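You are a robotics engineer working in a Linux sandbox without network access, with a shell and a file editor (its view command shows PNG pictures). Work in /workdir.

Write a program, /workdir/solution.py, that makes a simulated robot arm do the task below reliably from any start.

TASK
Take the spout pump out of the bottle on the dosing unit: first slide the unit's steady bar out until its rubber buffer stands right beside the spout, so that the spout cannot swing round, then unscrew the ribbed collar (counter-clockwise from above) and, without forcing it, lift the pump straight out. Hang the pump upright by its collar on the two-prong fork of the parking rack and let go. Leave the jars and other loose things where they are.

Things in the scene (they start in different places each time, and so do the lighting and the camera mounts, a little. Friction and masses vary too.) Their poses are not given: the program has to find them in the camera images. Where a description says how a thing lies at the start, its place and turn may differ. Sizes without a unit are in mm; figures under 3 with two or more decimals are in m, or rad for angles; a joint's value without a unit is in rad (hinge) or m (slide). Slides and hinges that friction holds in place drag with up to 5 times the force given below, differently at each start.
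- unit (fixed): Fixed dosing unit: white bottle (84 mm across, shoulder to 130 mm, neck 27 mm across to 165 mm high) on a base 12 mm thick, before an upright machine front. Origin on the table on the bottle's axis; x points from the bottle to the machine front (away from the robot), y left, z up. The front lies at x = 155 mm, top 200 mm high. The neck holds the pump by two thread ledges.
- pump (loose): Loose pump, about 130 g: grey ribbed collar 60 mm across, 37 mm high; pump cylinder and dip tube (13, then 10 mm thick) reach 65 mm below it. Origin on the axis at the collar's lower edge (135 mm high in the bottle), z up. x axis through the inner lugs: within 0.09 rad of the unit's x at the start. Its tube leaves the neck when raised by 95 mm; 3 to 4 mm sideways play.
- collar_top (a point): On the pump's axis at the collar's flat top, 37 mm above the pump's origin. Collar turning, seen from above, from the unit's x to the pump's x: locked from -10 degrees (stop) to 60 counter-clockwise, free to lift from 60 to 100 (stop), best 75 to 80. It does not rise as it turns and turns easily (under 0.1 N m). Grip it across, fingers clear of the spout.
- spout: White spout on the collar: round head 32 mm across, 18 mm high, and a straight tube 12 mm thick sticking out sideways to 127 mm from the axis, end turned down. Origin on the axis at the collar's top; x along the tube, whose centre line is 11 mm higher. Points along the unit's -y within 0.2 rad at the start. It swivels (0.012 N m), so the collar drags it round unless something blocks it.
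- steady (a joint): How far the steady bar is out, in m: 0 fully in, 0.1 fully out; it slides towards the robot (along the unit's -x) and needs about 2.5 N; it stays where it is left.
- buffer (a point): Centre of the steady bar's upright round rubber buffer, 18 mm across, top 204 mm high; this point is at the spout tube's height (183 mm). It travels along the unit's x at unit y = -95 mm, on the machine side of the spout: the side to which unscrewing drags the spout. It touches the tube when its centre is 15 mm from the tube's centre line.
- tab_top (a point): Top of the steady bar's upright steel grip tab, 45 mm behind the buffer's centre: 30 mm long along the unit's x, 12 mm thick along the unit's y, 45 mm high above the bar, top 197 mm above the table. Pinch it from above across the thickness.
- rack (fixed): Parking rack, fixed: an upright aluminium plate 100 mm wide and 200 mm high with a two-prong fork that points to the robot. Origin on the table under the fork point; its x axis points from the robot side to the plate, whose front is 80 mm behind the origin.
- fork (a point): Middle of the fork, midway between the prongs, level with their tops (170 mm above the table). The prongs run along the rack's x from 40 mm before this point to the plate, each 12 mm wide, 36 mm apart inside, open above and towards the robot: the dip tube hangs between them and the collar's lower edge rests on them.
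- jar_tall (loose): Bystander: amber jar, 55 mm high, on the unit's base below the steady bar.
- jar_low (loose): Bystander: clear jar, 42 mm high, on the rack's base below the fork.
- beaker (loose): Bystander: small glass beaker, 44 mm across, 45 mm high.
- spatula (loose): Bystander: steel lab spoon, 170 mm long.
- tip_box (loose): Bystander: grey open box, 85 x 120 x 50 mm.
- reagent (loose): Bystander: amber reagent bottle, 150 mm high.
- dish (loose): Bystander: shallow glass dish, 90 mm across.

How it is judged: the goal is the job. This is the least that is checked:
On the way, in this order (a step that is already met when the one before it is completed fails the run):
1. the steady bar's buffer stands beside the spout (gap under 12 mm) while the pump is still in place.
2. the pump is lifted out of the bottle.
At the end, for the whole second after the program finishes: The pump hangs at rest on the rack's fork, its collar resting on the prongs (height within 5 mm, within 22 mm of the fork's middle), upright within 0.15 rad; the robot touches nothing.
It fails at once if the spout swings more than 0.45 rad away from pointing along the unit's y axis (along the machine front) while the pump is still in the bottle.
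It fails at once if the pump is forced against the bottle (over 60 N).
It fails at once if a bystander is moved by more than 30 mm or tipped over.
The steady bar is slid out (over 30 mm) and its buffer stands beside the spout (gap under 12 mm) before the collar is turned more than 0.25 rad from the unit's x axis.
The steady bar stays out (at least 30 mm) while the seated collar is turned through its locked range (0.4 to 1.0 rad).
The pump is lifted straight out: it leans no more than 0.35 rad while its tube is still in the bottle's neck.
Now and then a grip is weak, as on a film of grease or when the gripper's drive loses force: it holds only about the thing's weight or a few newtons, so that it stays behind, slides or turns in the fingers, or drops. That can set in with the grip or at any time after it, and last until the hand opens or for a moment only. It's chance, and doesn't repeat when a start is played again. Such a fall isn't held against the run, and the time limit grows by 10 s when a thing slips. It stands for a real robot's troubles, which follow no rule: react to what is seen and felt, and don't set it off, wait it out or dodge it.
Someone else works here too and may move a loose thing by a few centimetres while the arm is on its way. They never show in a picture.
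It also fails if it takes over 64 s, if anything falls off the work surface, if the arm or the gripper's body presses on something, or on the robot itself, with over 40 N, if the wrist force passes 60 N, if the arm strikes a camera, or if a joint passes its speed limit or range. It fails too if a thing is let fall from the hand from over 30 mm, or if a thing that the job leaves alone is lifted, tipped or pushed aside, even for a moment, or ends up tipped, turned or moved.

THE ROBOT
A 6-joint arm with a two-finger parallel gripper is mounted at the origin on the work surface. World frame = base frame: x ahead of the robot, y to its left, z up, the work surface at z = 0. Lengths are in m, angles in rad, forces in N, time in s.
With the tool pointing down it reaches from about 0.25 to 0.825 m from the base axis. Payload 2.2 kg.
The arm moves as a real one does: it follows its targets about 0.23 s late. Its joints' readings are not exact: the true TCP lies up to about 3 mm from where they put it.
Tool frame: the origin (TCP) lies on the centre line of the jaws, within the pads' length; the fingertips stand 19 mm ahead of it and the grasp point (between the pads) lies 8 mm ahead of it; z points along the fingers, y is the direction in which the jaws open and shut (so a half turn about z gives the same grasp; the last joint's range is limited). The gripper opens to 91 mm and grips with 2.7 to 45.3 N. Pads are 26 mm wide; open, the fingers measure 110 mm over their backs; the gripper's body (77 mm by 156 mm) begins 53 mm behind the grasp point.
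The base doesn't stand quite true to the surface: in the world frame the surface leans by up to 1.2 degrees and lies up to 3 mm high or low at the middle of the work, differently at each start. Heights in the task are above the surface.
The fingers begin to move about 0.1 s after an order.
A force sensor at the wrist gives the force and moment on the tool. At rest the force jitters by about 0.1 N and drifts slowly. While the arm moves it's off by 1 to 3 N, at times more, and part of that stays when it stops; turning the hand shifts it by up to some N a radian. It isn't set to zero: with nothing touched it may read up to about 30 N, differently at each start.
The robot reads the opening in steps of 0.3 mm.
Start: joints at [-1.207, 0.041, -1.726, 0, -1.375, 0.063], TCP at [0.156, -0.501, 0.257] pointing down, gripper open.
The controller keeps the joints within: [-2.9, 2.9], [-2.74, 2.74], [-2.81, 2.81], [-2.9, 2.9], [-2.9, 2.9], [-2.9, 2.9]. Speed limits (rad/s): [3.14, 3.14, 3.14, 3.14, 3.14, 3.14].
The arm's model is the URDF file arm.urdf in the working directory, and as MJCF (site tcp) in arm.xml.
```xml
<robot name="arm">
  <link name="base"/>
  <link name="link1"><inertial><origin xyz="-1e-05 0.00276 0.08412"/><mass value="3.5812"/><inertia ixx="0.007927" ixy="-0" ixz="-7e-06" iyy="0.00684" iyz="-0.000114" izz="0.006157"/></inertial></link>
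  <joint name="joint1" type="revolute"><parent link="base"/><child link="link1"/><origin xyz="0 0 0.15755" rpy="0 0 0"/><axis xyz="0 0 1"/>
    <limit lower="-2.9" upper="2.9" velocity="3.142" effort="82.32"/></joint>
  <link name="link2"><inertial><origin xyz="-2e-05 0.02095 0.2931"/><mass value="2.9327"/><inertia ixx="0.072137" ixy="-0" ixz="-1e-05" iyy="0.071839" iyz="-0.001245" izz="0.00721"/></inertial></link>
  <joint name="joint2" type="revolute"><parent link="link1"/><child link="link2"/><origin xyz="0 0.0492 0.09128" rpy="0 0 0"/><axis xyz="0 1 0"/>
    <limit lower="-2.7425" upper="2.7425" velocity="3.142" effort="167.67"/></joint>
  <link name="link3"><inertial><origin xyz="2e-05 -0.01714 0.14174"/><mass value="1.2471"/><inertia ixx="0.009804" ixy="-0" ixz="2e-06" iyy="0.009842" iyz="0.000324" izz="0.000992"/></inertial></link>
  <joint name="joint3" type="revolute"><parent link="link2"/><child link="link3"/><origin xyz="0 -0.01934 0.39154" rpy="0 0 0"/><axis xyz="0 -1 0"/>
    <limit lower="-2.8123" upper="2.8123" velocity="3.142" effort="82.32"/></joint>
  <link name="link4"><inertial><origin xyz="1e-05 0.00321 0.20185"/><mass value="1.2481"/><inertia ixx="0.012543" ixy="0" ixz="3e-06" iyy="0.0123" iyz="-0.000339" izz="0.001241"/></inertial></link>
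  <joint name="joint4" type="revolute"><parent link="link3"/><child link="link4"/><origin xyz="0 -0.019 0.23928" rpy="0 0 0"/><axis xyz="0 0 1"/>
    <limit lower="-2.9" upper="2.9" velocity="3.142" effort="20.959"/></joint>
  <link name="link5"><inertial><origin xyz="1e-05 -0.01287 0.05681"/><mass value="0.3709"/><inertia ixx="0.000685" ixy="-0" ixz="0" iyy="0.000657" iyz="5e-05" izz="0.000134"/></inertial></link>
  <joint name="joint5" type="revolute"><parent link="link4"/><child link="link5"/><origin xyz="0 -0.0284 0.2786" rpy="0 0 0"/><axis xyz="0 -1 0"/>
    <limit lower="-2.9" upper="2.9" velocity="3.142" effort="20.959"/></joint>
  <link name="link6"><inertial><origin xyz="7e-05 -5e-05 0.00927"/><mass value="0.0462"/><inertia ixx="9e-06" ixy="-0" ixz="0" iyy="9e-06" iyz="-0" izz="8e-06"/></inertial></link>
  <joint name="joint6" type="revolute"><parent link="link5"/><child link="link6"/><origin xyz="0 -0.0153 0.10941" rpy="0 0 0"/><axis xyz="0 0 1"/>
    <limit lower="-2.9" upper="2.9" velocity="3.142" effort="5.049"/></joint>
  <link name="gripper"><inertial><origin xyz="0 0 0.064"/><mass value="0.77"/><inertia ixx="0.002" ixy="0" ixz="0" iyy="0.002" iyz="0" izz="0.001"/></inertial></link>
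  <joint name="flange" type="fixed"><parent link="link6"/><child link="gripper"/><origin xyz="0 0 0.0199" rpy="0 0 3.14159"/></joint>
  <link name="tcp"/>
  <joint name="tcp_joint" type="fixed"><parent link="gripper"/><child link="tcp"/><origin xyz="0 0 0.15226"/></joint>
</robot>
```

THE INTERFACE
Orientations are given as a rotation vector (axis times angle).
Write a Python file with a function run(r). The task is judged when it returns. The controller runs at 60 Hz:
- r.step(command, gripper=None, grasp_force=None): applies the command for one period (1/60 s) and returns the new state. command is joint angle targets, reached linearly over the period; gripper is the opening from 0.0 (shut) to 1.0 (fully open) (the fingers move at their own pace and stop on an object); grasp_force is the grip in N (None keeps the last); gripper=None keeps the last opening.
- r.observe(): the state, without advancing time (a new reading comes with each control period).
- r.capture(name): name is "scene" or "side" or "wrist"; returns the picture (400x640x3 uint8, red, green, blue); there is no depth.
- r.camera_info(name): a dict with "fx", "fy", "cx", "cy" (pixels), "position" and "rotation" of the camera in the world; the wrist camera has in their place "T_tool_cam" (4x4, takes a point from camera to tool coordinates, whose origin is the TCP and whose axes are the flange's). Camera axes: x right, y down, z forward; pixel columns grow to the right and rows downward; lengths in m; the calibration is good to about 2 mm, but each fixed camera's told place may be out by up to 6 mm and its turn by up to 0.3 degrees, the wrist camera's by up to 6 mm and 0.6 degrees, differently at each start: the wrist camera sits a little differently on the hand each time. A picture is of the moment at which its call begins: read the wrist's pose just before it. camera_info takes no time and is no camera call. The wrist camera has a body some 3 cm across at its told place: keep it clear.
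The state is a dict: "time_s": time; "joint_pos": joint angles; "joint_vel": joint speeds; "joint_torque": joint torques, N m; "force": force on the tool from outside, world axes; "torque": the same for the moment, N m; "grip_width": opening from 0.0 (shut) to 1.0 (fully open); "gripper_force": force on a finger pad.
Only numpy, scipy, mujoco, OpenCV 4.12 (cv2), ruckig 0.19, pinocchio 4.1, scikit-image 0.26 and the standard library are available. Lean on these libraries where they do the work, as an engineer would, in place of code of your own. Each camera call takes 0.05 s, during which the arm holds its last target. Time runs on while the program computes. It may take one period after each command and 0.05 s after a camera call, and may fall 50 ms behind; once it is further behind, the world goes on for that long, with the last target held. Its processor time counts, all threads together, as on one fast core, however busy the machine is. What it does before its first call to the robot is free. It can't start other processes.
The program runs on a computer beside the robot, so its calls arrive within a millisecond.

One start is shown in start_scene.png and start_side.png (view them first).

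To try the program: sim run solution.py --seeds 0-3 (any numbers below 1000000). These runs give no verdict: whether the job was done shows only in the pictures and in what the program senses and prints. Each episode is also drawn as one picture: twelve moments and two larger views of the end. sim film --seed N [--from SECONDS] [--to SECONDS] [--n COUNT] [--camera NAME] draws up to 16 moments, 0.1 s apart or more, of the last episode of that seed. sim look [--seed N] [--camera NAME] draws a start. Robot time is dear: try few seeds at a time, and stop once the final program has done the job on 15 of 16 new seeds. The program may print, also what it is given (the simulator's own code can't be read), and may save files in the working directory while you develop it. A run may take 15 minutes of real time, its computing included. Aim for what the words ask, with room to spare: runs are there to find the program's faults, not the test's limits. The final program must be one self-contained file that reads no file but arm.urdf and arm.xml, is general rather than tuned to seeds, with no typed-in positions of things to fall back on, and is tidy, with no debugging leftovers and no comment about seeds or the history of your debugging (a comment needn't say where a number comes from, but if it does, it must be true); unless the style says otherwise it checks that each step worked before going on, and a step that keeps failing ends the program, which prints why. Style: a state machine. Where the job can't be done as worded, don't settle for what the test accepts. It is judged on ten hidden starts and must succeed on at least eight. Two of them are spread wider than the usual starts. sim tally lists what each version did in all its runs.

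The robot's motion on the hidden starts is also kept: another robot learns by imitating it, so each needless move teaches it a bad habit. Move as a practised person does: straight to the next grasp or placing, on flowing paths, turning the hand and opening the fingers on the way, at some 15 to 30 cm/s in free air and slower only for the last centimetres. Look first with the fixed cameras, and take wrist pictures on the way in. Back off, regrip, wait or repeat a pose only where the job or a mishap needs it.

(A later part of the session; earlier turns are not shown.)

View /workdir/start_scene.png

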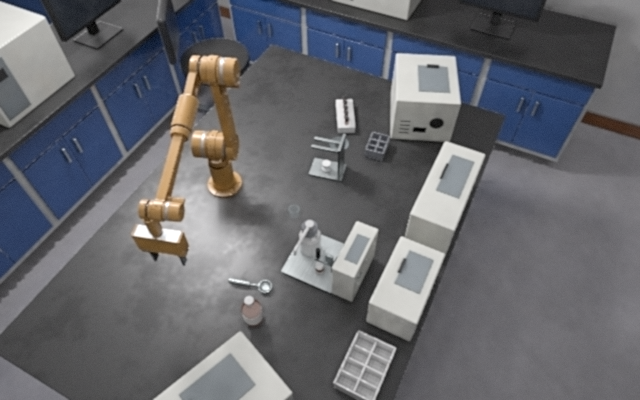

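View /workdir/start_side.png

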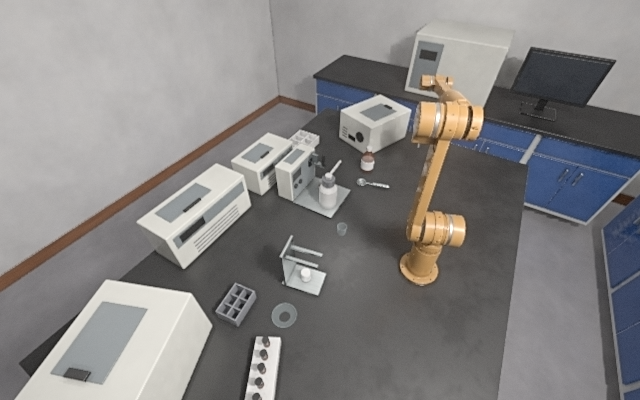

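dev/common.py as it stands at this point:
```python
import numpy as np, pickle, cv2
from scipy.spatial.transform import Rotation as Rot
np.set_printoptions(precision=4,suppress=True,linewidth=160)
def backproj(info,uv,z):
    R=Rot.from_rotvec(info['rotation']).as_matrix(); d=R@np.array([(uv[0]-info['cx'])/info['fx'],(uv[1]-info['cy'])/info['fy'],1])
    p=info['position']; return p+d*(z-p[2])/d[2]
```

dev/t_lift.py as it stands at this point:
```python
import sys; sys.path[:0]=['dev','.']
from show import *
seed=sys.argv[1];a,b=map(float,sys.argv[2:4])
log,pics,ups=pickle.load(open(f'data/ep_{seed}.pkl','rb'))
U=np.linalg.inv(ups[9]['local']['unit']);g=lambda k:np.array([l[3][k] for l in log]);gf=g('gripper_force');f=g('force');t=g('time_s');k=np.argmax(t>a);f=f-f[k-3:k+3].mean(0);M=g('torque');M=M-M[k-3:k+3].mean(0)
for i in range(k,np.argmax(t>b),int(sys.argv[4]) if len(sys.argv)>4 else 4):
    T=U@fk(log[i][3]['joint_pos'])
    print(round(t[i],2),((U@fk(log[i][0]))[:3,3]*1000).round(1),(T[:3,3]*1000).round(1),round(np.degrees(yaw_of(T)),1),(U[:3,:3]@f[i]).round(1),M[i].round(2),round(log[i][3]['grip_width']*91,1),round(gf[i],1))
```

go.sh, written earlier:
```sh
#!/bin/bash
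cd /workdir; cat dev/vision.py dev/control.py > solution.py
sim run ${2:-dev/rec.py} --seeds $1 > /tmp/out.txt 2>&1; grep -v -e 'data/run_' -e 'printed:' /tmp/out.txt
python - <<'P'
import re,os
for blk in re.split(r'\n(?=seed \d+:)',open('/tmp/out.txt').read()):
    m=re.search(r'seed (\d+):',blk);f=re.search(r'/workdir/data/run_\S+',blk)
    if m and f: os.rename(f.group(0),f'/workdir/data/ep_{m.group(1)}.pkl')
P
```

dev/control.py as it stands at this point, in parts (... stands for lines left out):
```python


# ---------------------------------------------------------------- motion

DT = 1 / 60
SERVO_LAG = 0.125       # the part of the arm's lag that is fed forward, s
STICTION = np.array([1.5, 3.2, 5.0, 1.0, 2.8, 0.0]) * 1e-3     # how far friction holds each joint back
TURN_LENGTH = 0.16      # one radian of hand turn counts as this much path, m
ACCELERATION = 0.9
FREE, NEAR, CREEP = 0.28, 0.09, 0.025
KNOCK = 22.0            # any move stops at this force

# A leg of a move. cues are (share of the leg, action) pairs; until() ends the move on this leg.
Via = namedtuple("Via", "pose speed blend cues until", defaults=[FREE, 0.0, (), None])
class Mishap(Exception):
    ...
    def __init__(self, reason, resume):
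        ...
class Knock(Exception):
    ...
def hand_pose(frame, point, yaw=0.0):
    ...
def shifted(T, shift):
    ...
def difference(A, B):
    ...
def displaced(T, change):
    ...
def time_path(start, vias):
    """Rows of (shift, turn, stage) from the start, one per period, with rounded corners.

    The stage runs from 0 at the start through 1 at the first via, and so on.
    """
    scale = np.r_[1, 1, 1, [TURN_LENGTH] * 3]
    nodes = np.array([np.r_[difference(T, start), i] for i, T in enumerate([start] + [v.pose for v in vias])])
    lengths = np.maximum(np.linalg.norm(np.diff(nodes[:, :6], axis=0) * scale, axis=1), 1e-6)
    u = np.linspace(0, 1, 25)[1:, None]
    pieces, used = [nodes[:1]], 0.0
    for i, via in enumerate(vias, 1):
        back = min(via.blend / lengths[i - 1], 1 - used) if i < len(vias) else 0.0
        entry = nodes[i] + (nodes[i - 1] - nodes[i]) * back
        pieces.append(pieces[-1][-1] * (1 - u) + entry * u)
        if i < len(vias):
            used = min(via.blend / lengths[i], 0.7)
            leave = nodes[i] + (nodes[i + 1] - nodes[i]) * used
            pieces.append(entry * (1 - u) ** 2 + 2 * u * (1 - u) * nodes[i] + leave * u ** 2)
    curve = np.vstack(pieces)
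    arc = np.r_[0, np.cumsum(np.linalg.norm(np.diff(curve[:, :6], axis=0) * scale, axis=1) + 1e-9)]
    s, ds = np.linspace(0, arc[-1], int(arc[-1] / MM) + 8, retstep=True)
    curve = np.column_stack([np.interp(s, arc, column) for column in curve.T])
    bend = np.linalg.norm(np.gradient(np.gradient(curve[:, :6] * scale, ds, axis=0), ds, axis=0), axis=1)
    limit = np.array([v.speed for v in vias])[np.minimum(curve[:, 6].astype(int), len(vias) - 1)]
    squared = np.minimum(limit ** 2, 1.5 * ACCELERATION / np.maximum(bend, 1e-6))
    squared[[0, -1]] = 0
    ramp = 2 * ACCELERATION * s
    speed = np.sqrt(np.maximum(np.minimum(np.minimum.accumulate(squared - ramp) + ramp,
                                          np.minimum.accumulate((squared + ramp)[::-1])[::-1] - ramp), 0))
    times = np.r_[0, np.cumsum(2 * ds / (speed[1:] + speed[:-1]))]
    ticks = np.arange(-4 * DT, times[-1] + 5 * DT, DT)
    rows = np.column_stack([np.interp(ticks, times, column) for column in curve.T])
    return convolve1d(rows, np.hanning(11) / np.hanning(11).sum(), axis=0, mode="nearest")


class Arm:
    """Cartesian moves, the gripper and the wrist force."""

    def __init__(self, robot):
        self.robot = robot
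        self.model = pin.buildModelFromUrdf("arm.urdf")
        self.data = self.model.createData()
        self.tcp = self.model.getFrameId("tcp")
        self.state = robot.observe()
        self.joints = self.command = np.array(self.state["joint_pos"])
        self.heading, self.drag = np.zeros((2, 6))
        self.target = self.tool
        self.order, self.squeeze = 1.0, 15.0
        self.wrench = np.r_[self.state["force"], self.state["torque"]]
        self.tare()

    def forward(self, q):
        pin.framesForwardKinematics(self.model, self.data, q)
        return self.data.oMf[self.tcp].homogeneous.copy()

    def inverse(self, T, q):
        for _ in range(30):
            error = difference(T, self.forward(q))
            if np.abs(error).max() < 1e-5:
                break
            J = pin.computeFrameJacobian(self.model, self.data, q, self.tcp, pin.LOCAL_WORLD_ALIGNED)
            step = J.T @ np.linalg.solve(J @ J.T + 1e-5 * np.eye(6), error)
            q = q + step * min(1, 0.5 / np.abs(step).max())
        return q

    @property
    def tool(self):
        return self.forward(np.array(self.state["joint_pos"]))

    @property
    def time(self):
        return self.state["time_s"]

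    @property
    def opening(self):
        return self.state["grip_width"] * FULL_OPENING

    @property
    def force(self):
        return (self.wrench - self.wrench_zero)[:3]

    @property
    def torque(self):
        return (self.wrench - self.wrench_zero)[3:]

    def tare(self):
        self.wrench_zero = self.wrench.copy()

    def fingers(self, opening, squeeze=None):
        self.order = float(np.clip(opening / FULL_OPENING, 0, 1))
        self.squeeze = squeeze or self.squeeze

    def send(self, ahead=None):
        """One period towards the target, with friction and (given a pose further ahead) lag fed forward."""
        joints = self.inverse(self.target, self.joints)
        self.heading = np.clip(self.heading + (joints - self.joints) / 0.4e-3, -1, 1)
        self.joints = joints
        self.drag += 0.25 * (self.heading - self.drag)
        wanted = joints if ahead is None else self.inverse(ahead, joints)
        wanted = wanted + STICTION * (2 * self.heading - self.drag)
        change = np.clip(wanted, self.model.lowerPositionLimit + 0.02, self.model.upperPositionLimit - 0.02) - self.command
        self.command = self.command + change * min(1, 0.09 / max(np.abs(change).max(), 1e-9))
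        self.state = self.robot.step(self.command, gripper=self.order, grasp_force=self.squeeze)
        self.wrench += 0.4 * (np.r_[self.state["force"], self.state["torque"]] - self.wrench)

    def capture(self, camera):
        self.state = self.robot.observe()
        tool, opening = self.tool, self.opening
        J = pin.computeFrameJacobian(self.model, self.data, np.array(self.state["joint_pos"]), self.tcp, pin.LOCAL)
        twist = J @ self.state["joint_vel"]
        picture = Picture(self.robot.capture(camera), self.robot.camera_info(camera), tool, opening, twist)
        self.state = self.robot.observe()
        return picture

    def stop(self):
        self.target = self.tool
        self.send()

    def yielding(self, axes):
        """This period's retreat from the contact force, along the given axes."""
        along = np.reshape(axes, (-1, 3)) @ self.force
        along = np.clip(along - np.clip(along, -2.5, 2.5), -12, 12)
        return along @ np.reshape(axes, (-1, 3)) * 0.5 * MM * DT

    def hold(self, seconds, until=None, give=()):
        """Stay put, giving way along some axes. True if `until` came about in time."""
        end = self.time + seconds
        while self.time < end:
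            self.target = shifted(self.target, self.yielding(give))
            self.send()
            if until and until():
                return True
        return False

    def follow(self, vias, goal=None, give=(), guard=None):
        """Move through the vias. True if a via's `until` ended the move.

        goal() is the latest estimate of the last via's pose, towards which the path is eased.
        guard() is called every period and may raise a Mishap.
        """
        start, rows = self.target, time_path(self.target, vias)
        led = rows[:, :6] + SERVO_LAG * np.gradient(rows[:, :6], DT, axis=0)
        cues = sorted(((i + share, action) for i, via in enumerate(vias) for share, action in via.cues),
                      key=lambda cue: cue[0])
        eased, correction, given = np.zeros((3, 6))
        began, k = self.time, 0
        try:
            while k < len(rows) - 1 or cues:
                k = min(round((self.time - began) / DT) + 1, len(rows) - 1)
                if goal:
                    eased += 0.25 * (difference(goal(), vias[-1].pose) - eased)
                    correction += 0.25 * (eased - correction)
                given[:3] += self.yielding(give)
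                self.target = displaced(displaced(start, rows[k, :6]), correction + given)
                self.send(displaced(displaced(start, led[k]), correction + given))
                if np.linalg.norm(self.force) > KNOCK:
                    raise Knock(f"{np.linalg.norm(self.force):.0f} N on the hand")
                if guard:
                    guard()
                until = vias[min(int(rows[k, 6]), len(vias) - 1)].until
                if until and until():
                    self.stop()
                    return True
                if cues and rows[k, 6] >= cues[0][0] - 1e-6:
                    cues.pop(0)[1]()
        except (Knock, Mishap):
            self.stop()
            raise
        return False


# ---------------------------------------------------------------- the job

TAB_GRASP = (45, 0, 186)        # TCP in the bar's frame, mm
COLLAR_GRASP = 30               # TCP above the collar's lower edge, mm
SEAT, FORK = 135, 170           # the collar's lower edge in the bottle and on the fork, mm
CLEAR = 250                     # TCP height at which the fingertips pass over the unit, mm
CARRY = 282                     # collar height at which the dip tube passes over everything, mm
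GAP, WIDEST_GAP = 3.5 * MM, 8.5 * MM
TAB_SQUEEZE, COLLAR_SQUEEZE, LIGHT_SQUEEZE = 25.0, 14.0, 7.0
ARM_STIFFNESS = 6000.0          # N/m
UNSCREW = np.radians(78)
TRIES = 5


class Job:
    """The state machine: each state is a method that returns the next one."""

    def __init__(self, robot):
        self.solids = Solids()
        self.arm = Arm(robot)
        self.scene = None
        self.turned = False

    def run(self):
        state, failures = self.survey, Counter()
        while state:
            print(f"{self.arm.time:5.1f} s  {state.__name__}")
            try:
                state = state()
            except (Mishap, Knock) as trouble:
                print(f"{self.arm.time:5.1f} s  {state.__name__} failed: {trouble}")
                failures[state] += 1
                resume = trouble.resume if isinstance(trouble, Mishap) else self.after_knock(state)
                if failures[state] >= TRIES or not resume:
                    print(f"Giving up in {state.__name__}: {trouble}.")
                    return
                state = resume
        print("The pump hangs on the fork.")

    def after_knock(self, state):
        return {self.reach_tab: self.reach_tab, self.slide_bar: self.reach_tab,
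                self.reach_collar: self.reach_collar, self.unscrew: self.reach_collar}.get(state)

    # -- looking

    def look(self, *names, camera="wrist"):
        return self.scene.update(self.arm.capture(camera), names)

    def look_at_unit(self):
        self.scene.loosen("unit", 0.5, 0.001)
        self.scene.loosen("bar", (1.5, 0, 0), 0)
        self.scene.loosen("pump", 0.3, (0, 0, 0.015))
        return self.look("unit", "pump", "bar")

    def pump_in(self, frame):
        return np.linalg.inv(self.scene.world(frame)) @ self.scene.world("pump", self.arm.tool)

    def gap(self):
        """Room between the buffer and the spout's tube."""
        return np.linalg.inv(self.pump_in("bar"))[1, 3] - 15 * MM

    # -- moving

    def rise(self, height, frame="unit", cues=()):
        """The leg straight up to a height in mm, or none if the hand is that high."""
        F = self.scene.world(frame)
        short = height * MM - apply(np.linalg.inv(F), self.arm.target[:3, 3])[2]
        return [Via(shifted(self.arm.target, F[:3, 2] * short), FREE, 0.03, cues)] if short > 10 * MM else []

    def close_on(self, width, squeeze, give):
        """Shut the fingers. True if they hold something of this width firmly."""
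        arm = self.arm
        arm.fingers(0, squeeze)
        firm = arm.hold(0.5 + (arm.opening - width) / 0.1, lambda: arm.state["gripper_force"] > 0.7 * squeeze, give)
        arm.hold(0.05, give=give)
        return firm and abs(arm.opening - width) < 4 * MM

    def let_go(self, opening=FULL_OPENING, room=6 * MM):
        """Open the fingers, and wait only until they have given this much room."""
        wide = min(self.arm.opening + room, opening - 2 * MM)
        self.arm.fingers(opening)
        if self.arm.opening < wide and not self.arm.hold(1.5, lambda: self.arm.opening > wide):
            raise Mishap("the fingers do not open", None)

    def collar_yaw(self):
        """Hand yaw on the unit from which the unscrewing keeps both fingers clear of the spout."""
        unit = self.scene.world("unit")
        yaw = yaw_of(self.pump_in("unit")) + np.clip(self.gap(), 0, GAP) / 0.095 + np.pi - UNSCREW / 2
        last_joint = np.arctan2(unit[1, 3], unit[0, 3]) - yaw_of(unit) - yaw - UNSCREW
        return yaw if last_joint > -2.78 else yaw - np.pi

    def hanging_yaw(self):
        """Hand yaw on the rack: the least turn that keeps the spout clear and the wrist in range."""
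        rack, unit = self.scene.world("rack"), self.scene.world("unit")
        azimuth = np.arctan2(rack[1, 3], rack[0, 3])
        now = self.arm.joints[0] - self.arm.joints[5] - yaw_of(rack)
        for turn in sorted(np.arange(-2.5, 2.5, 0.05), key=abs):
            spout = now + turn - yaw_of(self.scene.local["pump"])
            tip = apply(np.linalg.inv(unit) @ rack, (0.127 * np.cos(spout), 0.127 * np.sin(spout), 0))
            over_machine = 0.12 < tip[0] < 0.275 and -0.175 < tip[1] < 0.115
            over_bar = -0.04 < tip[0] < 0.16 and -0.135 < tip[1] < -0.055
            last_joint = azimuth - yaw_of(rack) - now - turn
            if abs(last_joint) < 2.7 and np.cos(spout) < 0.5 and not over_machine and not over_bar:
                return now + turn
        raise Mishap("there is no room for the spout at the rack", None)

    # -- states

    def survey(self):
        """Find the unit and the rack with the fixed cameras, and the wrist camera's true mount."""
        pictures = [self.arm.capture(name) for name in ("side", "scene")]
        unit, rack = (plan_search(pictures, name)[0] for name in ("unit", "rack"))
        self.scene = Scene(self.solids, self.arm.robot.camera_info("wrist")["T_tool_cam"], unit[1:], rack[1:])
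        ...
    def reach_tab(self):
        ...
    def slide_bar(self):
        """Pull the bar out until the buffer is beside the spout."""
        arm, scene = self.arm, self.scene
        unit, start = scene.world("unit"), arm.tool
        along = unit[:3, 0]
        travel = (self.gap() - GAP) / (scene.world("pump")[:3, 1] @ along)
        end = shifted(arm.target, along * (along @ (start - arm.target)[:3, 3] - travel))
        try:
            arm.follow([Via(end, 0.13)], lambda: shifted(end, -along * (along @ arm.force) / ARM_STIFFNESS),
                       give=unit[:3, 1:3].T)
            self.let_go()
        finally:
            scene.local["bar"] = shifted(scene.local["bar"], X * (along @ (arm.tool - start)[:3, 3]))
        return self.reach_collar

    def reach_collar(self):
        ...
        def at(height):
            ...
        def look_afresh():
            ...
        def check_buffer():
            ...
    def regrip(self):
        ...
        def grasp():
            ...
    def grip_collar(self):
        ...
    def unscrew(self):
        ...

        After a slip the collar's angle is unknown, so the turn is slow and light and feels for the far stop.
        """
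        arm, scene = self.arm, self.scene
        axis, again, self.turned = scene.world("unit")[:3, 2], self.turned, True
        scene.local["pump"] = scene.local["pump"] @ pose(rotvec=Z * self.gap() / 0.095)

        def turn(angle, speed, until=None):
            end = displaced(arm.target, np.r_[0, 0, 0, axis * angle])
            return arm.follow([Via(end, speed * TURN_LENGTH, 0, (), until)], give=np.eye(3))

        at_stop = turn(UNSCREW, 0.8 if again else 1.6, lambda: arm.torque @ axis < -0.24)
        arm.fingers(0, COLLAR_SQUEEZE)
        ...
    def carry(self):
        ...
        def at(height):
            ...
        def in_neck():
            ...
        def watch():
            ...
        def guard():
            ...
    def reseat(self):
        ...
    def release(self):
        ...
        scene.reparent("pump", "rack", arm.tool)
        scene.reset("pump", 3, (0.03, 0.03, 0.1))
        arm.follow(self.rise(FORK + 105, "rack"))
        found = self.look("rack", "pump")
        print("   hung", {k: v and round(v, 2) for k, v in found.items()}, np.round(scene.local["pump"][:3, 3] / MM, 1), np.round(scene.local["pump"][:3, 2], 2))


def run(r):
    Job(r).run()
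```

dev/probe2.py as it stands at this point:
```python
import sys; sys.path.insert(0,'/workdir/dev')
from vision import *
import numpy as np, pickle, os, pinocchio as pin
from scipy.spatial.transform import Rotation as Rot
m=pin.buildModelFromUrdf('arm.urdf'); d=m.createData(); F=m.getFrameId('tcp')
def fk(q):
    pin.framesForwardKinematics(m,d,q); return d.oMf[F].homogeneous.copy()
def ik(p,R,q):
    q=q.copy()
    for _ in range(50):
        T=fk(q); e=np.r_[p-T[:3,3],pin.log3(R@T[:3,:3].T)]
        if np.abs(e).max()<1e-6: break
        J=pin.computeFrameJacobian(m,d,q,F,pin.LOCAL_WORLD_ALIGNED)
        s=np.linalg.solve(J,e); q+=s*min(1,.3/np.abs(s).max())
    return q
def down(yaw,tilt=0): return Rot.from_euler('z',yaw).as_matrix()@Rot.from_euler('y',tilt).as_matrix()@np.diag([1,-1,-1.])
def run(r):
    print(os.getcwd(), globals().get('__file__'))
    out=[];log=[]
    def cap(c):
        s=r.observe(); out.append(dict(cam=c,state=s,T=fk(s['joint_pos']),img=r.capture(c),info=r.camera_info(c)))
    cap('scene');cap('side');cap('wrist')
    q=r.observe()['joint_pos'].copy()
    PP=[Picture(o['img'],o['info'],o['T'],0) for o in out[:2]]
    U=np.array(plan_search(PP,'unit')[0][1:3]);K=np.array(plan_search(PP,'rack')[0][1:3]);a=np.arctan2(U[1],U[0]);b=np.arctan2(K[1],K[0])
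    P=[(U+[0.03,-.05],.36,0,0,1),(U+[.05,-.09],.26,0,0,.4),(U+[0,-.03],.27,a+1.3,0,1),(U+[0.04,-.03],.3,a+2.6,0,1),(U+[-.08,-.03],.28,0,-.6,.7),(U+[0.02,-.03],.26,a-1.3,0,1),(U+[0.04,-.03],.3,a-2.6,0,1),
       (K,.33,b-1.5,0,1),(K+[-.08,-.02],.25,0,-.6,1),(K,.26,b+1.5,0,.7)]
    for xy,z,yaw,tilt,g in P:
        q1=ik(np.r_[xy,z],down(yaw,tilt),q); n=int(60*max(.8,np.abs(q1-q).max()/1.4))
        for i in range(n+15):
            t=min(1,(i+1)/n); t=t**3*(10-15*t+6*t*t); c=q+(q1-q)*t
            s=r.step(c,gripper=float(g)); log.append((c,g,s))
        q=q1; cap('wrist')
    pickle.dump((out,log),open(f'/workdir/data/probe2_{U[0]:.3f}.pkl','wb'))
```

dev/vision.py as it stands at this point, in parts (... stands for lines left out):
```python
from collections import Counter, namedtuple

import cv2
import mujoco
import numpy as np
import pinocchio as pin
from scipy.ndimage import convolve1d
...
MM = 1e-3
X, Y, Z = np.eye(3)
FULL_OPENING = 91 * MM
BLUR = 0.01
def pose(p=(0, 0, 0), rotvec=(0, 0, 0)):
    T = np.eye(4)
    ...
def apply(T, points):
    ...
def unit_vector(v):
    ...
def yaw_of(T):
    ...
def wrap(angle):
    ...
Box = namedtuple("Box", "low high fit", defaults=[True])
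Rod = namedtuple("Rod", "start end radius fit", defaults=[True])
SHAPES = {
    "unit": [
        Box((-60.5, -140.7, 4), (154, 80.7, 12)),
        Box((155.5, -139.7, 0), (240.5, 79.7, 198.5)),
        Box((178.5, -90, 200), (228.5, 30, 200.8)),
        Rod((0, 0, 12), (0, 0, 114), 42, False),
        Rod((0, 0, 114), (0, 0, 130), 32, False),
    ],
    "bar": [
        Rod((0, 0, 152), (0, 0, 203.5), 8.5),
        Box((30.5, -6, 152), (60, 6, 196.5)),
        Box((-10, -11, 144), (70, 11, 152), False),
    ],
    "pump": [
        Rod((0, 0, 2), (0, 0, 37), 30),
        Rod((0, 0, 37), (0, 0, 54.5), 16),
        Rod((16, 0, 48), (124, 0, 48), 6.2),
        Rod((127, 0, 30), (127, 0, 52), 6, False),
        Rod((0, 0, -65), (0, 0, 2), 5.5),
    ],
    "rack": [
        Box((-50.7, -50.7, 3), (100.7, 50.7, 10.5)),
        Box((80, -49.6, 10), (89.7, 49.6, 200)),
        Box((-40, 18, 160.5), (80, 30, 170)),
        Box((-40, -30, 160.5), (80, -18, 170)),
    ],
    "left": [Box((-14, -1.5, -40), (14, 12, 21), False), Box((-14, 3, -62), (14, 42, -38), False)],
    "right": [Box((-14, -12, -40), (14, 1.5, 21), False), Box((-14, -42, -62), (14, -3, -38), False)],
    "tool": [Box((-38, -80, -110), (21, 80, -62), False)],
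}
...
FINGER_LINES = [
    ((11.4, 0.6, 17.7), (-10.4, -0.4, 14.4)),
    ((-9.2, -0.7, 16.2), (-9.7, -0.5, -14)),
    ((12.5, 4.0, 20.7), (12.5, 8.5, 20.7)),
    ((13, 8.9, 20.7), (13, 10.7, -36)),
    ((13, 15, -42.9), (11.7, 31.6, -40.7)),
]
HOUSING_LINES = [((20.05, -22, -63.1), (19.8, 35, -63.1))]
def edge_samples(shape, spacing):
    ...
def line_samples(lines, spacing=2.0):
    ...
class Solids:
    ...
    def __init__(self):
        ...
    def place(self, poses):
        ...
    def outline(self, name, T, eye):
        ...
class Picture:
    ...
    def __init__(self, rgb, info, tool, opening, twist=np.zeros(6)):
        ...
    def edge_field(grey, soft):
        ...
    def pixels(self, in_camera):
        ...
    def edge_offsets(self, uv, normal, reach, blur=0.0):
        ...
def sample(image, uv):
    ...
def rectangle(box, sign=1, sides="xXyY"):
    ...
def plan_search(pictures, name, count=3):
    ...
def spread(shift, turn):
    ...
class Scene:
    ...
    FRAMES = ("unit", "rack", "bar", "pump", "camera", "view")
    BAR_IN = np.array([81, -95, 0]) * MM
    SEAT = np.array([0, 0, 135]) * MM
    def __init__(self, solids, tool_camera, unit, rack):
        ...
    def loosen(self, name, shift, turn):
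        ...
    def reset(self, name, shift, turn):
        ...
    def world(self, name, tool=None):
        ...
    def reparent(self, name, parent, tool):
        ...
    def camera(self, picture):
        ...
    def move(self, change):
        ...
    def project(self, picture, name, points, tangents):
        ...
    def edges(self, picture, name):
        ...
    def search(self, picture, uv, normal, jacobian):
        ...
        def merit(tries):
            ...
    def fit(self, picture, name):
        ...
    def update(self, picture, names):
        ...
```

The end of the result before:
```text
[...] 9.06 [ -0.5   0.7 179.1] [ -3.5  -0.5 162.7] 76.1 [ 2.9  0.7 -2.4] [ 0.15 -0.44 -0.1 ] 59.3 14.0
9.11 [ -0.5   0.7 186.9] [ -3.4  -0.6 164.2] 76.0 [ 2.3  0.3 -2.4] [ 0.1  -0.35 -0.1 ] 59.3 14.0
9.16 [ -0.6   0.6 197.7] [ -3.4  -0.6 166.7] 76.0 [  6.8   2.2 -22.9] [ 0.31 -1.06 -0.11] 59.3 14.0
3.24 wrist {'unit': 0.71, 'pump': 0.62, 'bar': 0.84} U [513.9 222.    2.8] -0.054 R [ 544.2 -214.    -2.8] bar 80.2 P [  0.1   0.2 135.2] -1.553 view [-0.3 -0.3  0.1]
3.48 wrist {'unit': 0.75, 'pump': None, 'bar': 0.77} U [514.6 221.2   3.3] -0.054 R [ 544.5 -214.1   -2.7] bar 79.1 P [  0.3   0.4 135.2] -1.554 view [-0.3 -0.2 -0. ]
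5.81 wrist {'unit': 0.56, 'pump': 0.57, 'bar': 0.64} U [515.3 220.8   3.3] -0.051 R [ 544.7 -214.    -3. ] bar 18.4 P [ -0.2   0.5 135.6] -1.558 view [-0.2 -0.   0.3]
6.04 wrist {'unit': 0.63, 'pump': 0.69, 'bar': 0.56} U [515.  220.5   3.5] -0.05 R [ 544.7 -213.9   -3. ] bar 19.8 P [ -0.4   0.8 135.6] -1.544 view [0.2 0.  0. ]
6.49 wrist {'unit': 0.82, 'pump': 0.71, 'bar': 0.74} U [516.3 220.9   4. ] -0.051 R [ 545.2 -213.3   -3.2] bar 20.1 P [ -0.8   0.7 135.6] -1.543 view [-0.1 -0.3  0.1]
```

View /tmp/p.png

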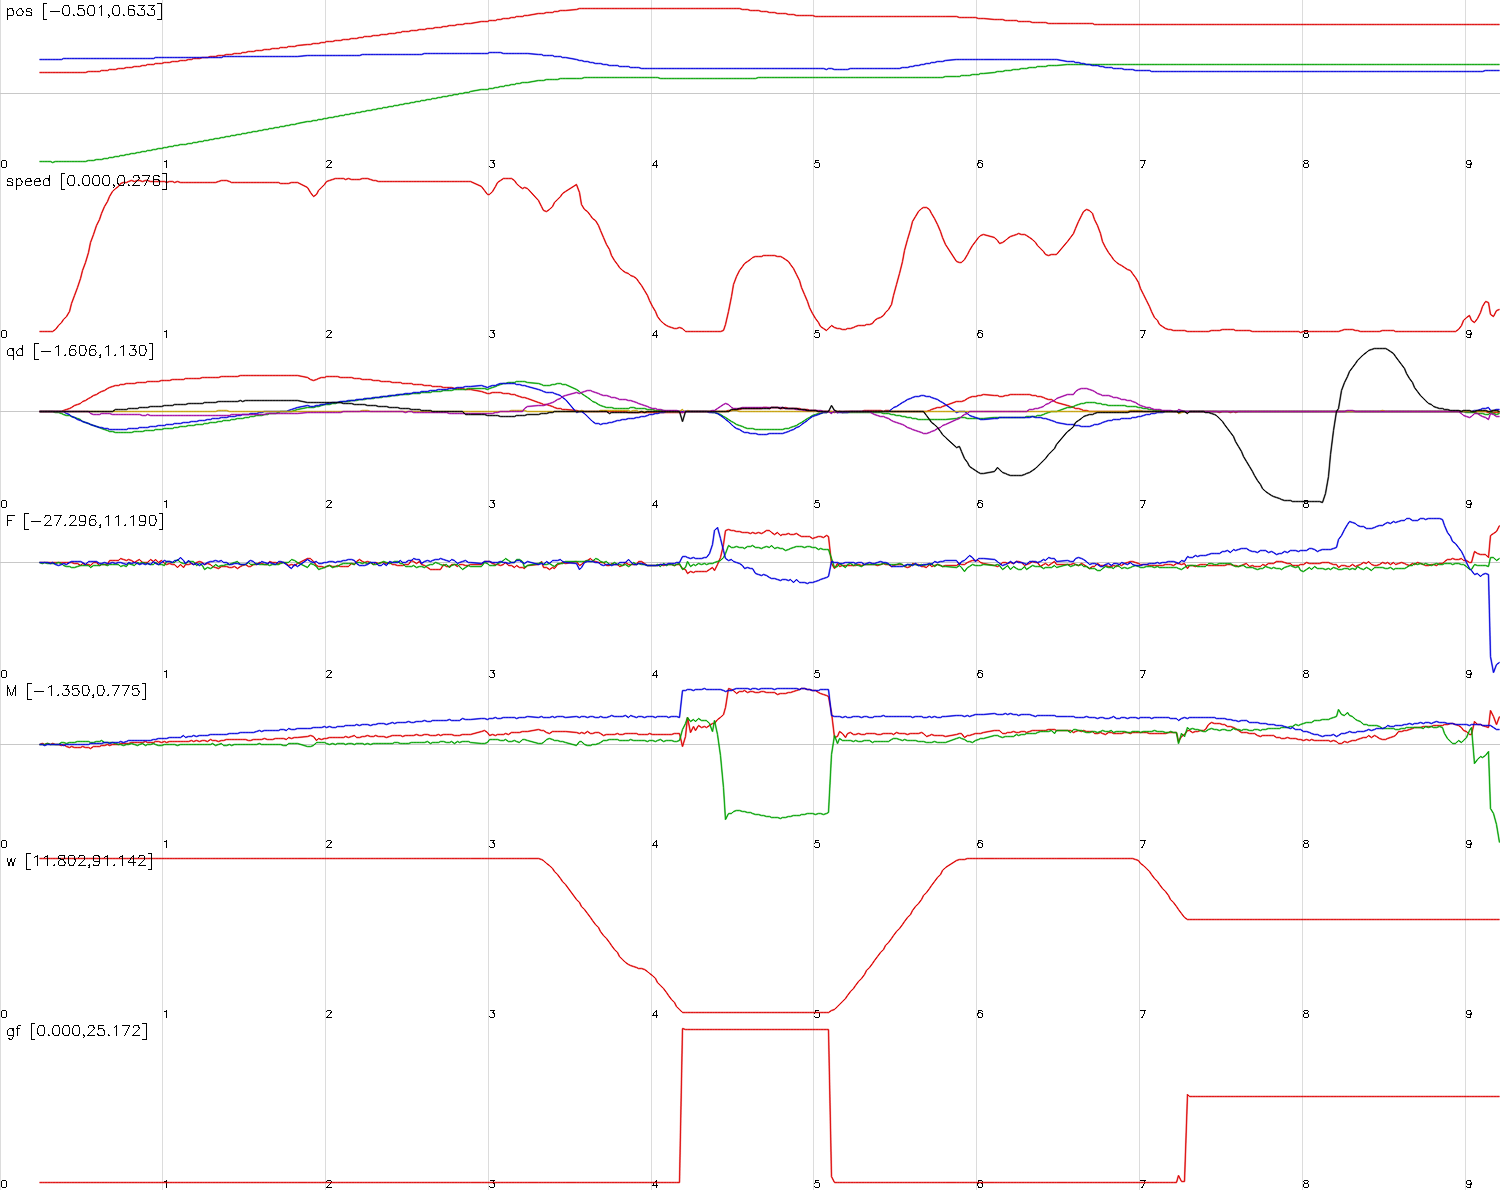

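```bash
cd /workdir; cat > dev/scan.py <<'E'
import sys,glob; sys.path[:0]=['dev','.']
from common import *
for fn in sorted(glob.glob('data/ep_*.pkl'),key=lambda f:int(f[8:-4])):
    if len(sys.argv)>1 and int(fn[8:-4])<int(sys.argv[1]): continue
    log,pics,ups=pickle.load(open(fn,'rb'))
    t=np.array([l[3]['time_s'] for l in log]);gf=np.array([l[3]['gripper_force'] for l in log]);cmd=np.array([l[2] for l in log]);g=np.array([l[1] for l in log])
    on=np.convolve((gf>.5)&(g==0),np.ones(9),'same')==9;bad=on&(gf<.93*cmd)
    if bad.sum()>3: print(fn,t[bad][[0,-1]],gf[bad].min(),np.median(gf[bad]),cmd[bad][0])
E
python dev/scan.py; python dev/t_lift.py 19 6.2 8.3 4
```

```text
data/ep_10.pkl [7.8    8.3667] 8.390386245155241 8.390860892250203 14.0
data/ep_19.pkl [6.4583 7.9917] 11.468290112970863 11.469981190748513 14.0
6.21 [  0.5   0.7 166.4] [  0.9   0.3 167.2] 53.4 [ 0.1 -0.   0. ] [-0.   -0.    0.01] 59.7 14.0
6.28 [  0.5   0.7 166.4] [  0.9   0.4 167.2] 53.4 [0.3 0.4 0.6] [ 0.03 -0.02 -0.01] 59.7 14.0
6.34 [  0.5   0.7 166.4] [  0.9   0.5 167.2] 53.9 [ 0.2 -0.3  1.8] [-0.03 -0.04 -0.01] 59.7 14.0
6.41 [  0.5   0.7 166.4] [  0.9   0.6 167.2] 55.3 [0.4 0.3 2.2] [ 0.06 -0.06 -0.03] 59.7 14.0
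6.48 [  0.5   0.7 166.4] [  0.9   0.9 166.8] 58.0 [ 1.1  1.2 -1.1] [ 0.13 -0.14 -0.03] 59.7 11.9
6.54 [  0.5   0.7 166.4] [  0.7   1.1 166.4] 62.0 [ 0.1  1.3 -0.7] [ 0.16 -0.12 -0.05] 59.7 11.5
6.61 [  0.5   0.7 166.4] [  0.6   1.1 166.3] 67.1 [ 0.5  1.5 -1. ] [ 0.18 -0.11 -0.04] 59.7 11.5
6.68 [  0.5   0.7 166.4] [  0.6   1.1 166.3] 72.7 [ 1.   1.2 -1.2] [ 0.17 -0.11 -0.06] 59.7 11.5
6.74 [  0.5   0.7 166.4] [  0.6   1.2 166.3] 78.6 [ 0.6  1.3 -1.2] [ 0.16 -0.11 -0.07] 59.7 11.5
6.81 [  0.5   0.7 166.4] [  0.6   1.2 166.3] 84.5 [ 1.1  0.9 -1.2] [ 0.15 -0.11 -0.09] 59.7 11.5
6.88 [  0.5   0.7 166.4] [  0.6   1.2 166.3] 90.5 [ 0.   1.7 -1.5] [ 0.14 -0.11 -0.1 ] 59.7 11.5
6.94 [  0.5   0.7 166.4] [  0.6   1.2 166.3] 96.4 [ 0.2  1.1 -1.2] [ 0.14 -0.11 -0.11] 59.7 11.5
7.01 [  0.5   0.7 166.4] [  0.6   1.2 166.3] 102.4 [ 0.9  1.4 -1. ] [ 0.12 -0.11 -0.13] 59.7 11.5
7.08 [  0.5   0.7 166.4] [  0.6   1.2 166.3] 108.4 [ 0.5  0.8 -0.8] [ 0.1  -0.11 -0.15] 59.7 11.5
7.14 [  0.5   0.7 166.4] [  0.6   1.2 166.3] 114.3 [ 0.2  1.2 -0.6] [ 0.1  -0.12 -0.15] 59.7 11.5
7.21 [  0.5   0.7 166.4] [  0.6   1.2 166.3] 119.9 [ 0.4  1.4 -1.3] [ 0.09 -0.13 -0.16] 59.7 11.5
7.28 [  0.5   0.7 166.4] [  0.6   1.2 166.3] 124.5 [ 0.6  1.  -1.5] [ 0.08 -0.13 -0.18] 59.7 11.5
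7.34 [  0.5   0.7 166.4] [  0.6   1.2 166.3] 127.9 [ 0.   0.8 -1.6] [ 0.07 -0.14 -0.19] 59.7 11.5
7.41 [  0.5   0.7 166.4] [  0.6   1.2 166.3] 129.9 [ 0.3  0.6 -0.9] [ 0.07 -0.14 -0.18] 59.7 11.5
7.48 [  0.5   0.7 166.4] [  0.6   1.2 166.3] 130.8 [ 0.2  0.7 -1.1] [ 0.08 -0.15 -0.21] 59.7 11.5
7.54 [  0.5   0.7 166.4] [  0.6   1.2 166.3] 131.2 [ 0.4  0.5 -1.2] [ 0.07 -0.15 -0.22] 59.7 11.5
7.61 [  0.5   0.7 167.3] [  0.6   1.2 166.3] 131.3 [ 0.4  0.7 -1.2] [ 0.07 -0.15 -0.2 ] 59.7 11.5
7.68 [  0.5   0.7 169.4] [  0.6   1.2 166.3] 131.4 [ 0.4  0.7 -1.1] [ 0.08 -0.15 -0.19] 59.7 11.5
7.74 [  0.5   0.7 171.8] [  0.6   1.2 166.3] 131.4 [ 0.3  1.  -1.2] [ 0.07 -0.16 -0.2 ] 59.7 11.5
7.81 [  0.5   0.7 173.7] [  0.6   1.2 166.3] 131.4 [ 0.5  0.8 -1.1] [ 0.07 -0.15 -0.2 ] 59.7 11.5
7.88 [  0.5   0.7 179.5] [  0.2   1.2 166.3] 131.4 [ 1.6  0.3 -1.9] [-0.03 -0.33 -0.18] 59.7 11.5
7.94 [  0.5   0.7 192.1] [ -1.6   1.4 166.6] 131.4 [ 1.4  0.4 -3.4] [ 0.   -0.3  -0.18] 59.7 11.5
8.01 [  0.5   0.7 208.7] [ -3.4   1.6 169.3] 131.4 [ 1.1  0.  -5.5] [-0.07 -0.34 -0.18] 59.7 14.0
8.12 [ -0.    0.9 236.7] [ -2.3   1.8 185.6] 131.4 [ 1.3  0.6 -3.6] [ 0.02 -0.25 -0.19] 59.7 14.0
8.19 [ -0.5   1.1 251.6] [ -1.4   1.9 198.9] 131.4 [ 0.9  0.7 -3.5] [ 0.03 -0.26 -0.18] 59.7 14.0
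8.26 [ -0.8   1.2 265.7] [ -0.8   2.1 213.6] 131.5 [ 1.2  0.3 -3.3] [ 0.01 -0.26 -0.17] 59.7 14.0
```

```bash
cd /workdir; python - <<'E'
s=open('dev/control.py').read()
def rep(a,b,n=1):
    global s
    assert s.count(a)>=1,a
    s=s.replace(a,b)
rep('STICTION = np.array([1.5, 3.2, 5.0, 1.0, 2.8, 0.0]) * 1e-3     # how far friction holds each joint back',
    'STICTION = np.array([0, 6.4, 10, 0, 5.6, 0]) * 1e-3     # how far friction holds each joint back when it reverses')
a=s.index('    def send(');b=s.index('        self.state = self.robot.step(')
s=s[:a]+'''    def send(self, T):
        self.joints = self.inverse(T, self.joints)
        self.fading *= np.exp(-DT / np.array([[0.8], [0.06]]))
        wanted = np.clip(self.joints + self.fading.sum(0), self.model.lowerPositionLimit + 0.02,
                         self.model.upperPositionLimit - 0.02)
        self.command += (wanted - self.command) * min(1, 0.09 / max(np.abs(wanted - self.command).max(), 1e-9))
'''+s[b:]
rep('''        self.joints = self.command = np.array(self.state["joint_pos"])
        self.heading, self.drag = np.zeros((2, 6))
''','''        self.joints, self.command = np.array([self.state["joint_pos"]] * 2)
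        self.fading = np.zeros((2, 6))
''')
rep('self.send()','self.send(self.target)')
rep('''    def stop(self):
        self.target = self.tool
''','''    def break_away(self, T):
        """Add a fading push towards a pose, so that friction lets all joints start together."""
        self.fading[:] = STICTION * np.tanh((self.inverse(T, self.joints) - self.joints) / 2e-3)

    def stop(self):
        self.target = self.tool
        self.fading[:] = 0
''')
rep('''        began, k = self.time, 0
''','''        began, k, limit = self.time, 0, max(KNOCK, np.linalg.norm(self.force) + 12)
''')
rep('np.linalg.norm(self.force) > KNOCK:','np.linalg.norm(self.force) > limit:')
rep('''    def tare(self):''','''    @property
    def grip_is_weak(self):
        return self.state["gripper_force"] < 0.9 * min(self.squeeze, COLLAR_SQUEEZE)

    def tare(self):''')
a=s.index('        def turn(angle');b=s.index('def run(r)')
s=s[:a]+'''        torques = deque(maxlen=9)

        def at_stop():
            torques.append(arm.torque @ axis)
            return again and max(torques) - torques[-1] > 0.17

        def turn(angle, speed, until=None):
            end = displaced(arm.target, np.r_[0, 0, 0, axis * angle])
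            return arm.follow([Via(end, speed * TURN_LENGTH, 0, (), until)], give=np.eye(3))

        stopped = turn(UNSCREW, 0.8 if again else 1.6, at_stop)
        if again:
            arm.fingers(0, COLLAR_SQUEEZE)
            turn(-np.radians(18 if stopped else 5), 1.0)
        if arm.grip_is_weak:
            raise Mishap("the grip on the collar is weak", self.regrip)
        return self.carry

    def carry(self):
        """Lift the pump straight out, and take it across and down to the fork in the same move."""
        arm, scene = self.arm, self.scene
        scene.reparent("pump", "tool", arm.tool)
        scene.reset("pump", 1.5, (0.01, 0.01, 0.05))
        scene.loosen("rack", 1.5, 0.002)
        self.hanging = self.hanging_turn()
        depth, up = scene.local["pump"][2, 3], scene.world("unit")[:3, 2] * MM

        def in_neck():
            place = self.pump_in("unit")[:3, 3] / MM
            return place[2] < SEAT + 70 and np.hypot(*place[:2]) < 10

        def watch():
            self.look_at_held()
            if in_neck() and scene.local["pump"][2, 3] - depth > 7 * MM:
                raise Mishap("the pump slides in the fingers", self.reseat)

        def guard():
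            if in_neck() and arm.force[2] < -10:
                raise Mishap("the collar is still locked", self.reseat)
            if in_neck() and arm.grip_is_weak:
                raise Mishap("the grip on the collar is weak", self.reseat)
            self.keep_hold()

        lift = [Via(shifted(arm.target, 9 * up), 0.035),
                Via(shifted(arm.target, (CARRY - SEAT) * up), 0.18, 0.042, [(0.2, watch)])]
        arm.break_away(lift[0].pose)
        return self.bring_to_fork(lift, guard)

    def set_down(self):
        """Rise with the pump and bring it down on the fork afresh."""
        self.look_at_held()
        short = max(CARRY * MM - self.pump_in("rack")[2, 3], MM)
        return self.bring_to_fork([Via(shifted(self.arm.target, Z * short), 0.15, 0.02)], self.keep_hold)

    def reseat(self):
        """Lower the pump back into the bottle."""
        arm, scene = self.arm, self.scene
        above = apply(np.linalg.inv(scene.world("unit")), arm.target[:3, 3])[2] - (SEAT + COLLAR_GRASP) * MM
        down = -scene.world("unit")[:3, 2] * max(above, MM)
        arm.follow([Via(shifted(arm.target, down), 0.06, 0, (), lambda: arm.force[2] > 4)])
        scene.local["pump"] = pose(scene.SEAT, Z * yaw_of(self.pump_in("unit")))
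        scene.parent["pump"] = "unit"
        scene.reset("pump", 1, (0.005, 0.005, 0.05))
        return self.regrip

    def release(self):
        """Let go, rise clear and check that the pump hangs on the fork."""
        arm, scene = self.arm, self.scene
        self.let_go()
        scene.reparent("pump", "rack", arm.tool)
        scene.reset("pump", 3, (0.03, 0.03, 0.1))
        arm.follow(self.rise(FORK + 105, "rack"))
        found = self.look("rack", "pump")
        print("   hung", {k: v and round(v, 2) for k, v in found.items()}, np.round(scene.local["pump"][:3, 3] / MM, 1), np.round(scene.local["pump"][:3, 2], 2))

    def find_pump(self):
        self.arm.fingers(FULL_OPENING)
        self.arm.hold(1.2)
        self.look("unit", camera="side"); self.look("unit", camera="scene"); self.look("unit")


'''+s[b:]
rep('''    # -- states
''','''    def keep_hold(self):
        """Squeeze harder if the grip on the carried pump weakens; notice if the pump is gone."""
        if self.arm.opening < 24 * MM:
            raise Mishap("the pump has dropped", self.find_pump)
        if self.arm.grip_is_weak:
            self.arm.fingers(0, FIRM_SQUEEZE)

    def bring_to_fork(self, vias, guard):
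        """After the given legs, go over the fork and lower the pump until it rests."""
        arm, scene = self.arm, self.scene

        def at(height):
            rack, held = scene.world("rack"), scene.local["pump"]
            R = rack[:3, :3] @ self.hanging
            lean = np.cross(R @ held[:3, 2], rack[:3, 2])
            T = pose(rotvec=lean * np.clip(np.linalg.norm(lean) / 0.05 - 1, 0, 1))
            T[:3, :3] = T[:3, :3] @ R
            return shifted(T, apply(rack, Z * height * MM) - T[:3, :3] @ held[:3, 3])

        def pressing(force):
            return lambda: arm.force[2] > force

        look = self.look_at_held
        vias = vias + [Via(at(CARRY), FREE, 0.045, [(0.8, look)]),
                       Via(at(FORK + 25), FREE, 0, [(0.25, look)], pressing(7)),
                       Via(at(FORK + 6), NEAR, 0, [(0.7, arm.tare)], pressing(7)),
                       Via(at(FORK - 8), CREEP, 0, (), pressing(3))]
        touched = arm.follow(vias, lambda: at(FORK - 8), guard=guard)
        print("   touched", touched, np.round(self.pump_in("rack")[:3, 3] / MM, 1))
        if not (touched and self.on_fork()):
            look()
        if not self.on_fork():
            raise Mishap("the pump is not resting on the fork", self.set_down)
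        return self.release

    # -- states
''')
rep('''    def pump_in(self''','''    def look_at_held(self):
        """Follow the pump as it sits or slides in the fingers, and the rack if it shows."""
        scene, picture = self.scene, self.arm.capture("wrist")
        before = scene.local["pump"]
        scene.reset("pump", (1.5, 1.5, 7), (0.02, 0.02, 0.1))
        found = scene.update(picture, ("pump", "rack"))
        if (found["pump"] or 0) < 0.45:
            scene.local["pump"] = before
            scene.reset("pump", (4, 4, 14), (0.15, 0.15, 0.2))
            found = scene.update(picture, ("pump",))
        print("   held", {k: v and round(v, 2) for k, v in found.items()}, np.round(scene.local["pump"][:3, 3] / MM, 1), np.round(scene.local["pump"][:3, 2], 2))

    def on_fork(self):
        T = self.pump_in("rack")
        return abs(T[0, 3]) < 16 * MM and abs(T[1, 3]) < 10 * MM and abs(T[2, 3] - FORK * MM) < 7 * MM and T[2, 2] > 0.99

    def pump_in(self''')
rep('''def hanging_yaw(self):
        """Hand yaw on the rack:''','''def hanging_turn(self):
        """Hand rotation on the rack:''')
rep('return now + turn','return hand_pose(np.eye(4), (0, 0, 0), now + turn)[:3, :3]')
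rep('TAB_SQUEEZE, COLLAR_SQUEEZE, LIGHT_SQUEEZE = 25.0, 14.0, 7.0','TAB_SQUEEZE, COLLAR_SQUEEZE, LIGHT_SQUEEZE, FIRM_SQUEEZE = 25.0, 14.0, 7.0, 40.0')
rep('''        self.turned = False
''','''        self.turned = False     # whether the collar has left its starting angle
        self.hanging = None     # the hand's rotation in the rack's frame for hanging the pump
''')
rep('GAP, WIDEST_GAP = 3.5 * MM','GAP, WIDEST_GAP = 3 * MM');rep('ARM_STIFFNESS = 6000.0','ARM_STIFFNESS = 4000.0')
open('dev/control.py','w').write(s)
E
sed -i 's/^from collections import Counter, namedtuple/from collections import Counter, deque, namedtuple/' dev/vision.py
cat > dev/inject.py <<'E'
"""Dev only: fakes weak grips by opening the fingers behind the program's back."""
import sys; sys.path[:0]=['/workdir','/workdir/dev']
import numpy as np, rec, solution as S
def run(r):
    mode,*arg=open('/workdir/dev/mode.txt').read().split();arg=list(map(float,arg))
    cur={'state':None,'t':0,'n':{}};saved={}
    for name in ('reach_tab','slide_bar','reach_collar','unscrew','carry','reseat','regrip','release','find_pump'):
        def wrapit(f,name=name):
            def g(self):
                cur.update(state=name,t=self.arm.time,job=self);cur['n'][name]=cur['n'].get(name,0)+1;return f(self)
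            g.__name__=name;return g
        saved[name]=getattr(S.Job,name);setattr(S.Job,name,wrapit(saved[name]))
    def hook(p):
        step=p.step
        def fake(c,gripper=None,grasp_force=None):
            t=p.r.observe()['time_s']-cur['t'];first=cur['n'].get(cur['state'])==1;w=None;lie=True
            if first and gripper==0:
                if mode=='tab' and cur['state']=='slide_bar': w=13.5
                if mode=='turn' and cur['state']=='unscrew' and arg[0]<t<arg[1]: w=62
                if mode=='carry' and cur['state']=='carry' and arg[0]<t<arg[1]: w=62
                if mode=='over' and cur['state']=='carry':
                    j=cur['job'];h=j.arm.tool[:3,3];a=np.linalg.norm((h-j.scene.world('unit')[:3,3])[:2]);b=np.linalg.norm((h-j.scene.world('rack')[:3,3])[:2])
                    if a/(a+b)>arg[0]: cur.setdefault('t0',t)
                    if t<cur.get('t0',-9)+arg[1]: w=arg[2] if len(arg)>2 else 64
            st=step(c,gripper=gripper if w is None else w/91,grasp_force=grasp_force)
            if w is not None: cur['last']=st['time_s']
            if st['time_s']<cur.get('last',-9)+.2 and gripper==0 and st['grip_width']*91>(57 if mode!='tab' else 0): st=dict(st,gripper_force=grasp_force)
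            return st
        p.step=fake
    try: rec.run(r,hook)
    finally:
        for k,v in saved.items(): setattr(S.Job,k,v)
E
F='survey|drawn'
dev/go.sh 17 | grep -vE "$F"; python dev/t_fric2.py 17
echo tab > dev/mode.txt; dev/go.sh 22 dev/inject.py | grep -vE "$F"
echo turn 0.3 1.0 > dev/mode.txt; dev/go.sh 23 dev/inject.py | grep -vE "$F"
echo carry 0 9 > dev/mode.txt; dev/go.sh 24 dev/inject.py | grep -vE "$F"
```

```text
seed 17: ran (14.57 s, 0.07 s of it while the program computed)
  peaks (forces smoothed over 0.04 s; joint_speed as a share of its limit): {'wrist_N': 11.99, 'joint_speed': 0.51}
      0.2 s  reach_tab
      4.2 s  slide_bar
      5.2 s  reach_collar
       bar [(0.63, 19.8), (0.51, 21.4)] gap 3.3
      7.1 s  grip_collar
      7.3 s  unscrew
      8.6 s  carry
       held {'pump': 0.69, 'rack': None} [-0.7  0.1 30.2] [ 0.  0. -1.]
       held {'pump': 0.62, 'rack': 0.96} [-0.4  0.2 30. ] [-0.  0. -1.]
       held {'pump': 0.59, 'rack': 0.68} [-0.6  0.1 30.4] [-0.    0.01 -1.  ]
       touched True [  0.2  -0.9 170.8]
     12.3 s  release
       hung {'rack': 0.8, 'pump': 0.71} [  0.7  -1.  170.9] [0.   0.02 1.  ]
    The pump hangs on the fork.
1 run
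17 r 0.56 err [-0.6 -4.7  7.4 -0.1 -3.1  0.3] qd [-0.01 -0.05  0.07  0.   -0.08 -0.  ] radial [-1.4  0.2  0.9  1.1  0.5] tang [-0.3 -0.5 -0.6 -0.6 -0.7] Flat 1.9 Fz -3.3
seed 22: ran (16.48 s, 0.07 s of it while the program computed)
  peaks (forces smoothed over 0.04 s; joint_speed as a share of its limit): {'wrist_N': 12.42, 'joint_speed': 0.51}
      0.2 s  reach_tab
      3.3 s  slide_bar
      4.3 s  reach_collar
       bar [(0.51, 38.5), (0.52, 41.0)] gap 31.0
      5.2 s  reach_collar failed: the buffer is 31 mm short of the spout
      5.2 s  reach_tab
      6.5 s  slide_bar
      7.2 s  reach_collar
       bar [(0.59, 14.9), (0.42, 15.5)] gap 5.1
      9.0 s  grip_collar
      9.3 s  unscrew
     10.6 s  carry
       held {'pump': 0.76, 'rack': None} [-0.2 -0.  31.9] [-0.01 -0.   -1.  ]
       held {'pump': 0.62, 'rack': 0.85} [ 0.3  0.4 31.4] [-0.01 -0.01 -1.  ]
       held {'pump': 0.61, 'rack': 0.78} [ 0.4  0.4 30.9] [-0.01 -0.01 -1.  ]
       touched True [  0.2   1.1 170.1]
     14.2 s  release
       hung {'rack': 0.75, 'pump': 0.76} [  0.1   1.7 169.4] [-0.   -0.01  1.  ]
    The pump hangs on the fork.
1 run
seed 23: ran (19.12 s, 0.08 s of it while the program computed)
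  peaks (forces smoothed over 0.04 s; joint_speed as a share of its limit): {'wrist_N': 14.09, 'joint_speed': 0.51}
      0.2 s  reach_tab
      3.9 s  slide_bar
      5.0 s  reach_collar
       bar [(0.51, 10.8), (0.73, 11.5)] gap 6.4
      6.8 s  grip_collar
      7.0 s  unscrew
      8.3 s  carry
      8.4 s  carry failed: the grip on the collar is weak
      8.4 s  reseat
      8.6 s  regrip
     10.3 s  grip_collar
     10.8 s  unscrew
     13.1 s  carry
       held {'pump': 0.71, 'rack': None} [ 0.   0.1 29.2] [-0.  0. -1.]
       held {'pump': 0.6, 'rack': 0.75} [ 0.4  0.2 28.8] [-0.  0. -1.]
       held {'pump': 0.72, 'rack': 0.89} [ 0.4  0.  28.6] [-0.    0.01 -1.  ]
       touched True [  0.6  -0.2 171.4]
     16.9 s  release
       hung {'rack': 0.82, 'pump': 0.81} [  1.5  -0.5 169.5] [ 0.   -0.01  1.  ]
    The pump hangs on the fork.
1 run
seed 24: ran (19.34 s, 0.07 s of it while the program computed)
  peaks (forces smoothed over 0.04 s; joint_speed as a share of its limit): {'wrist_N': 43.25, 'joint_speed': 0.57}
      0.2 s  reach_tab
      3.0 s  slide_bar
      4.0 s  reach_collar
       bar [(0.75, 15.2), (0.7, 16.4)] gap 3.5
      6.6 s  grip_collar
      6.8 s  unscrew
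      8.1 s  carry
       held {'pump': 0.58, 'rack': None} [-0.9  0.2 55. ] [ 0.    0.01 -1.  ]
      8.8 s  carry failed: the pump slides in the fingers
      8.8 s  reseat
      9.2 s  regrip
     11.2 s  grip_collar
     11.7 s  unscrew
     13.1 s  carry
       held {'pump': 0.28} [ 0.6  0.  30.2] [-0.  0. -1.]
       held {'pump': 0.45} [ 0.8 -0.8 27.8] [ 0.1  -0.   -0.99]
       held {'pump': 0.65, 'rack': 0.84} [-1.2  0.3 26.2] [ 0.08 -0.   -1.  ]
       touched True [  0.7   0.6 173.6]
     17.1 s  release
       hung {'rack': 0.86, 'pump': 0.83} [  0.8   0.4 168.4] [-0. -0.  1.]
    The pump hangs on the fork.
1 run
```

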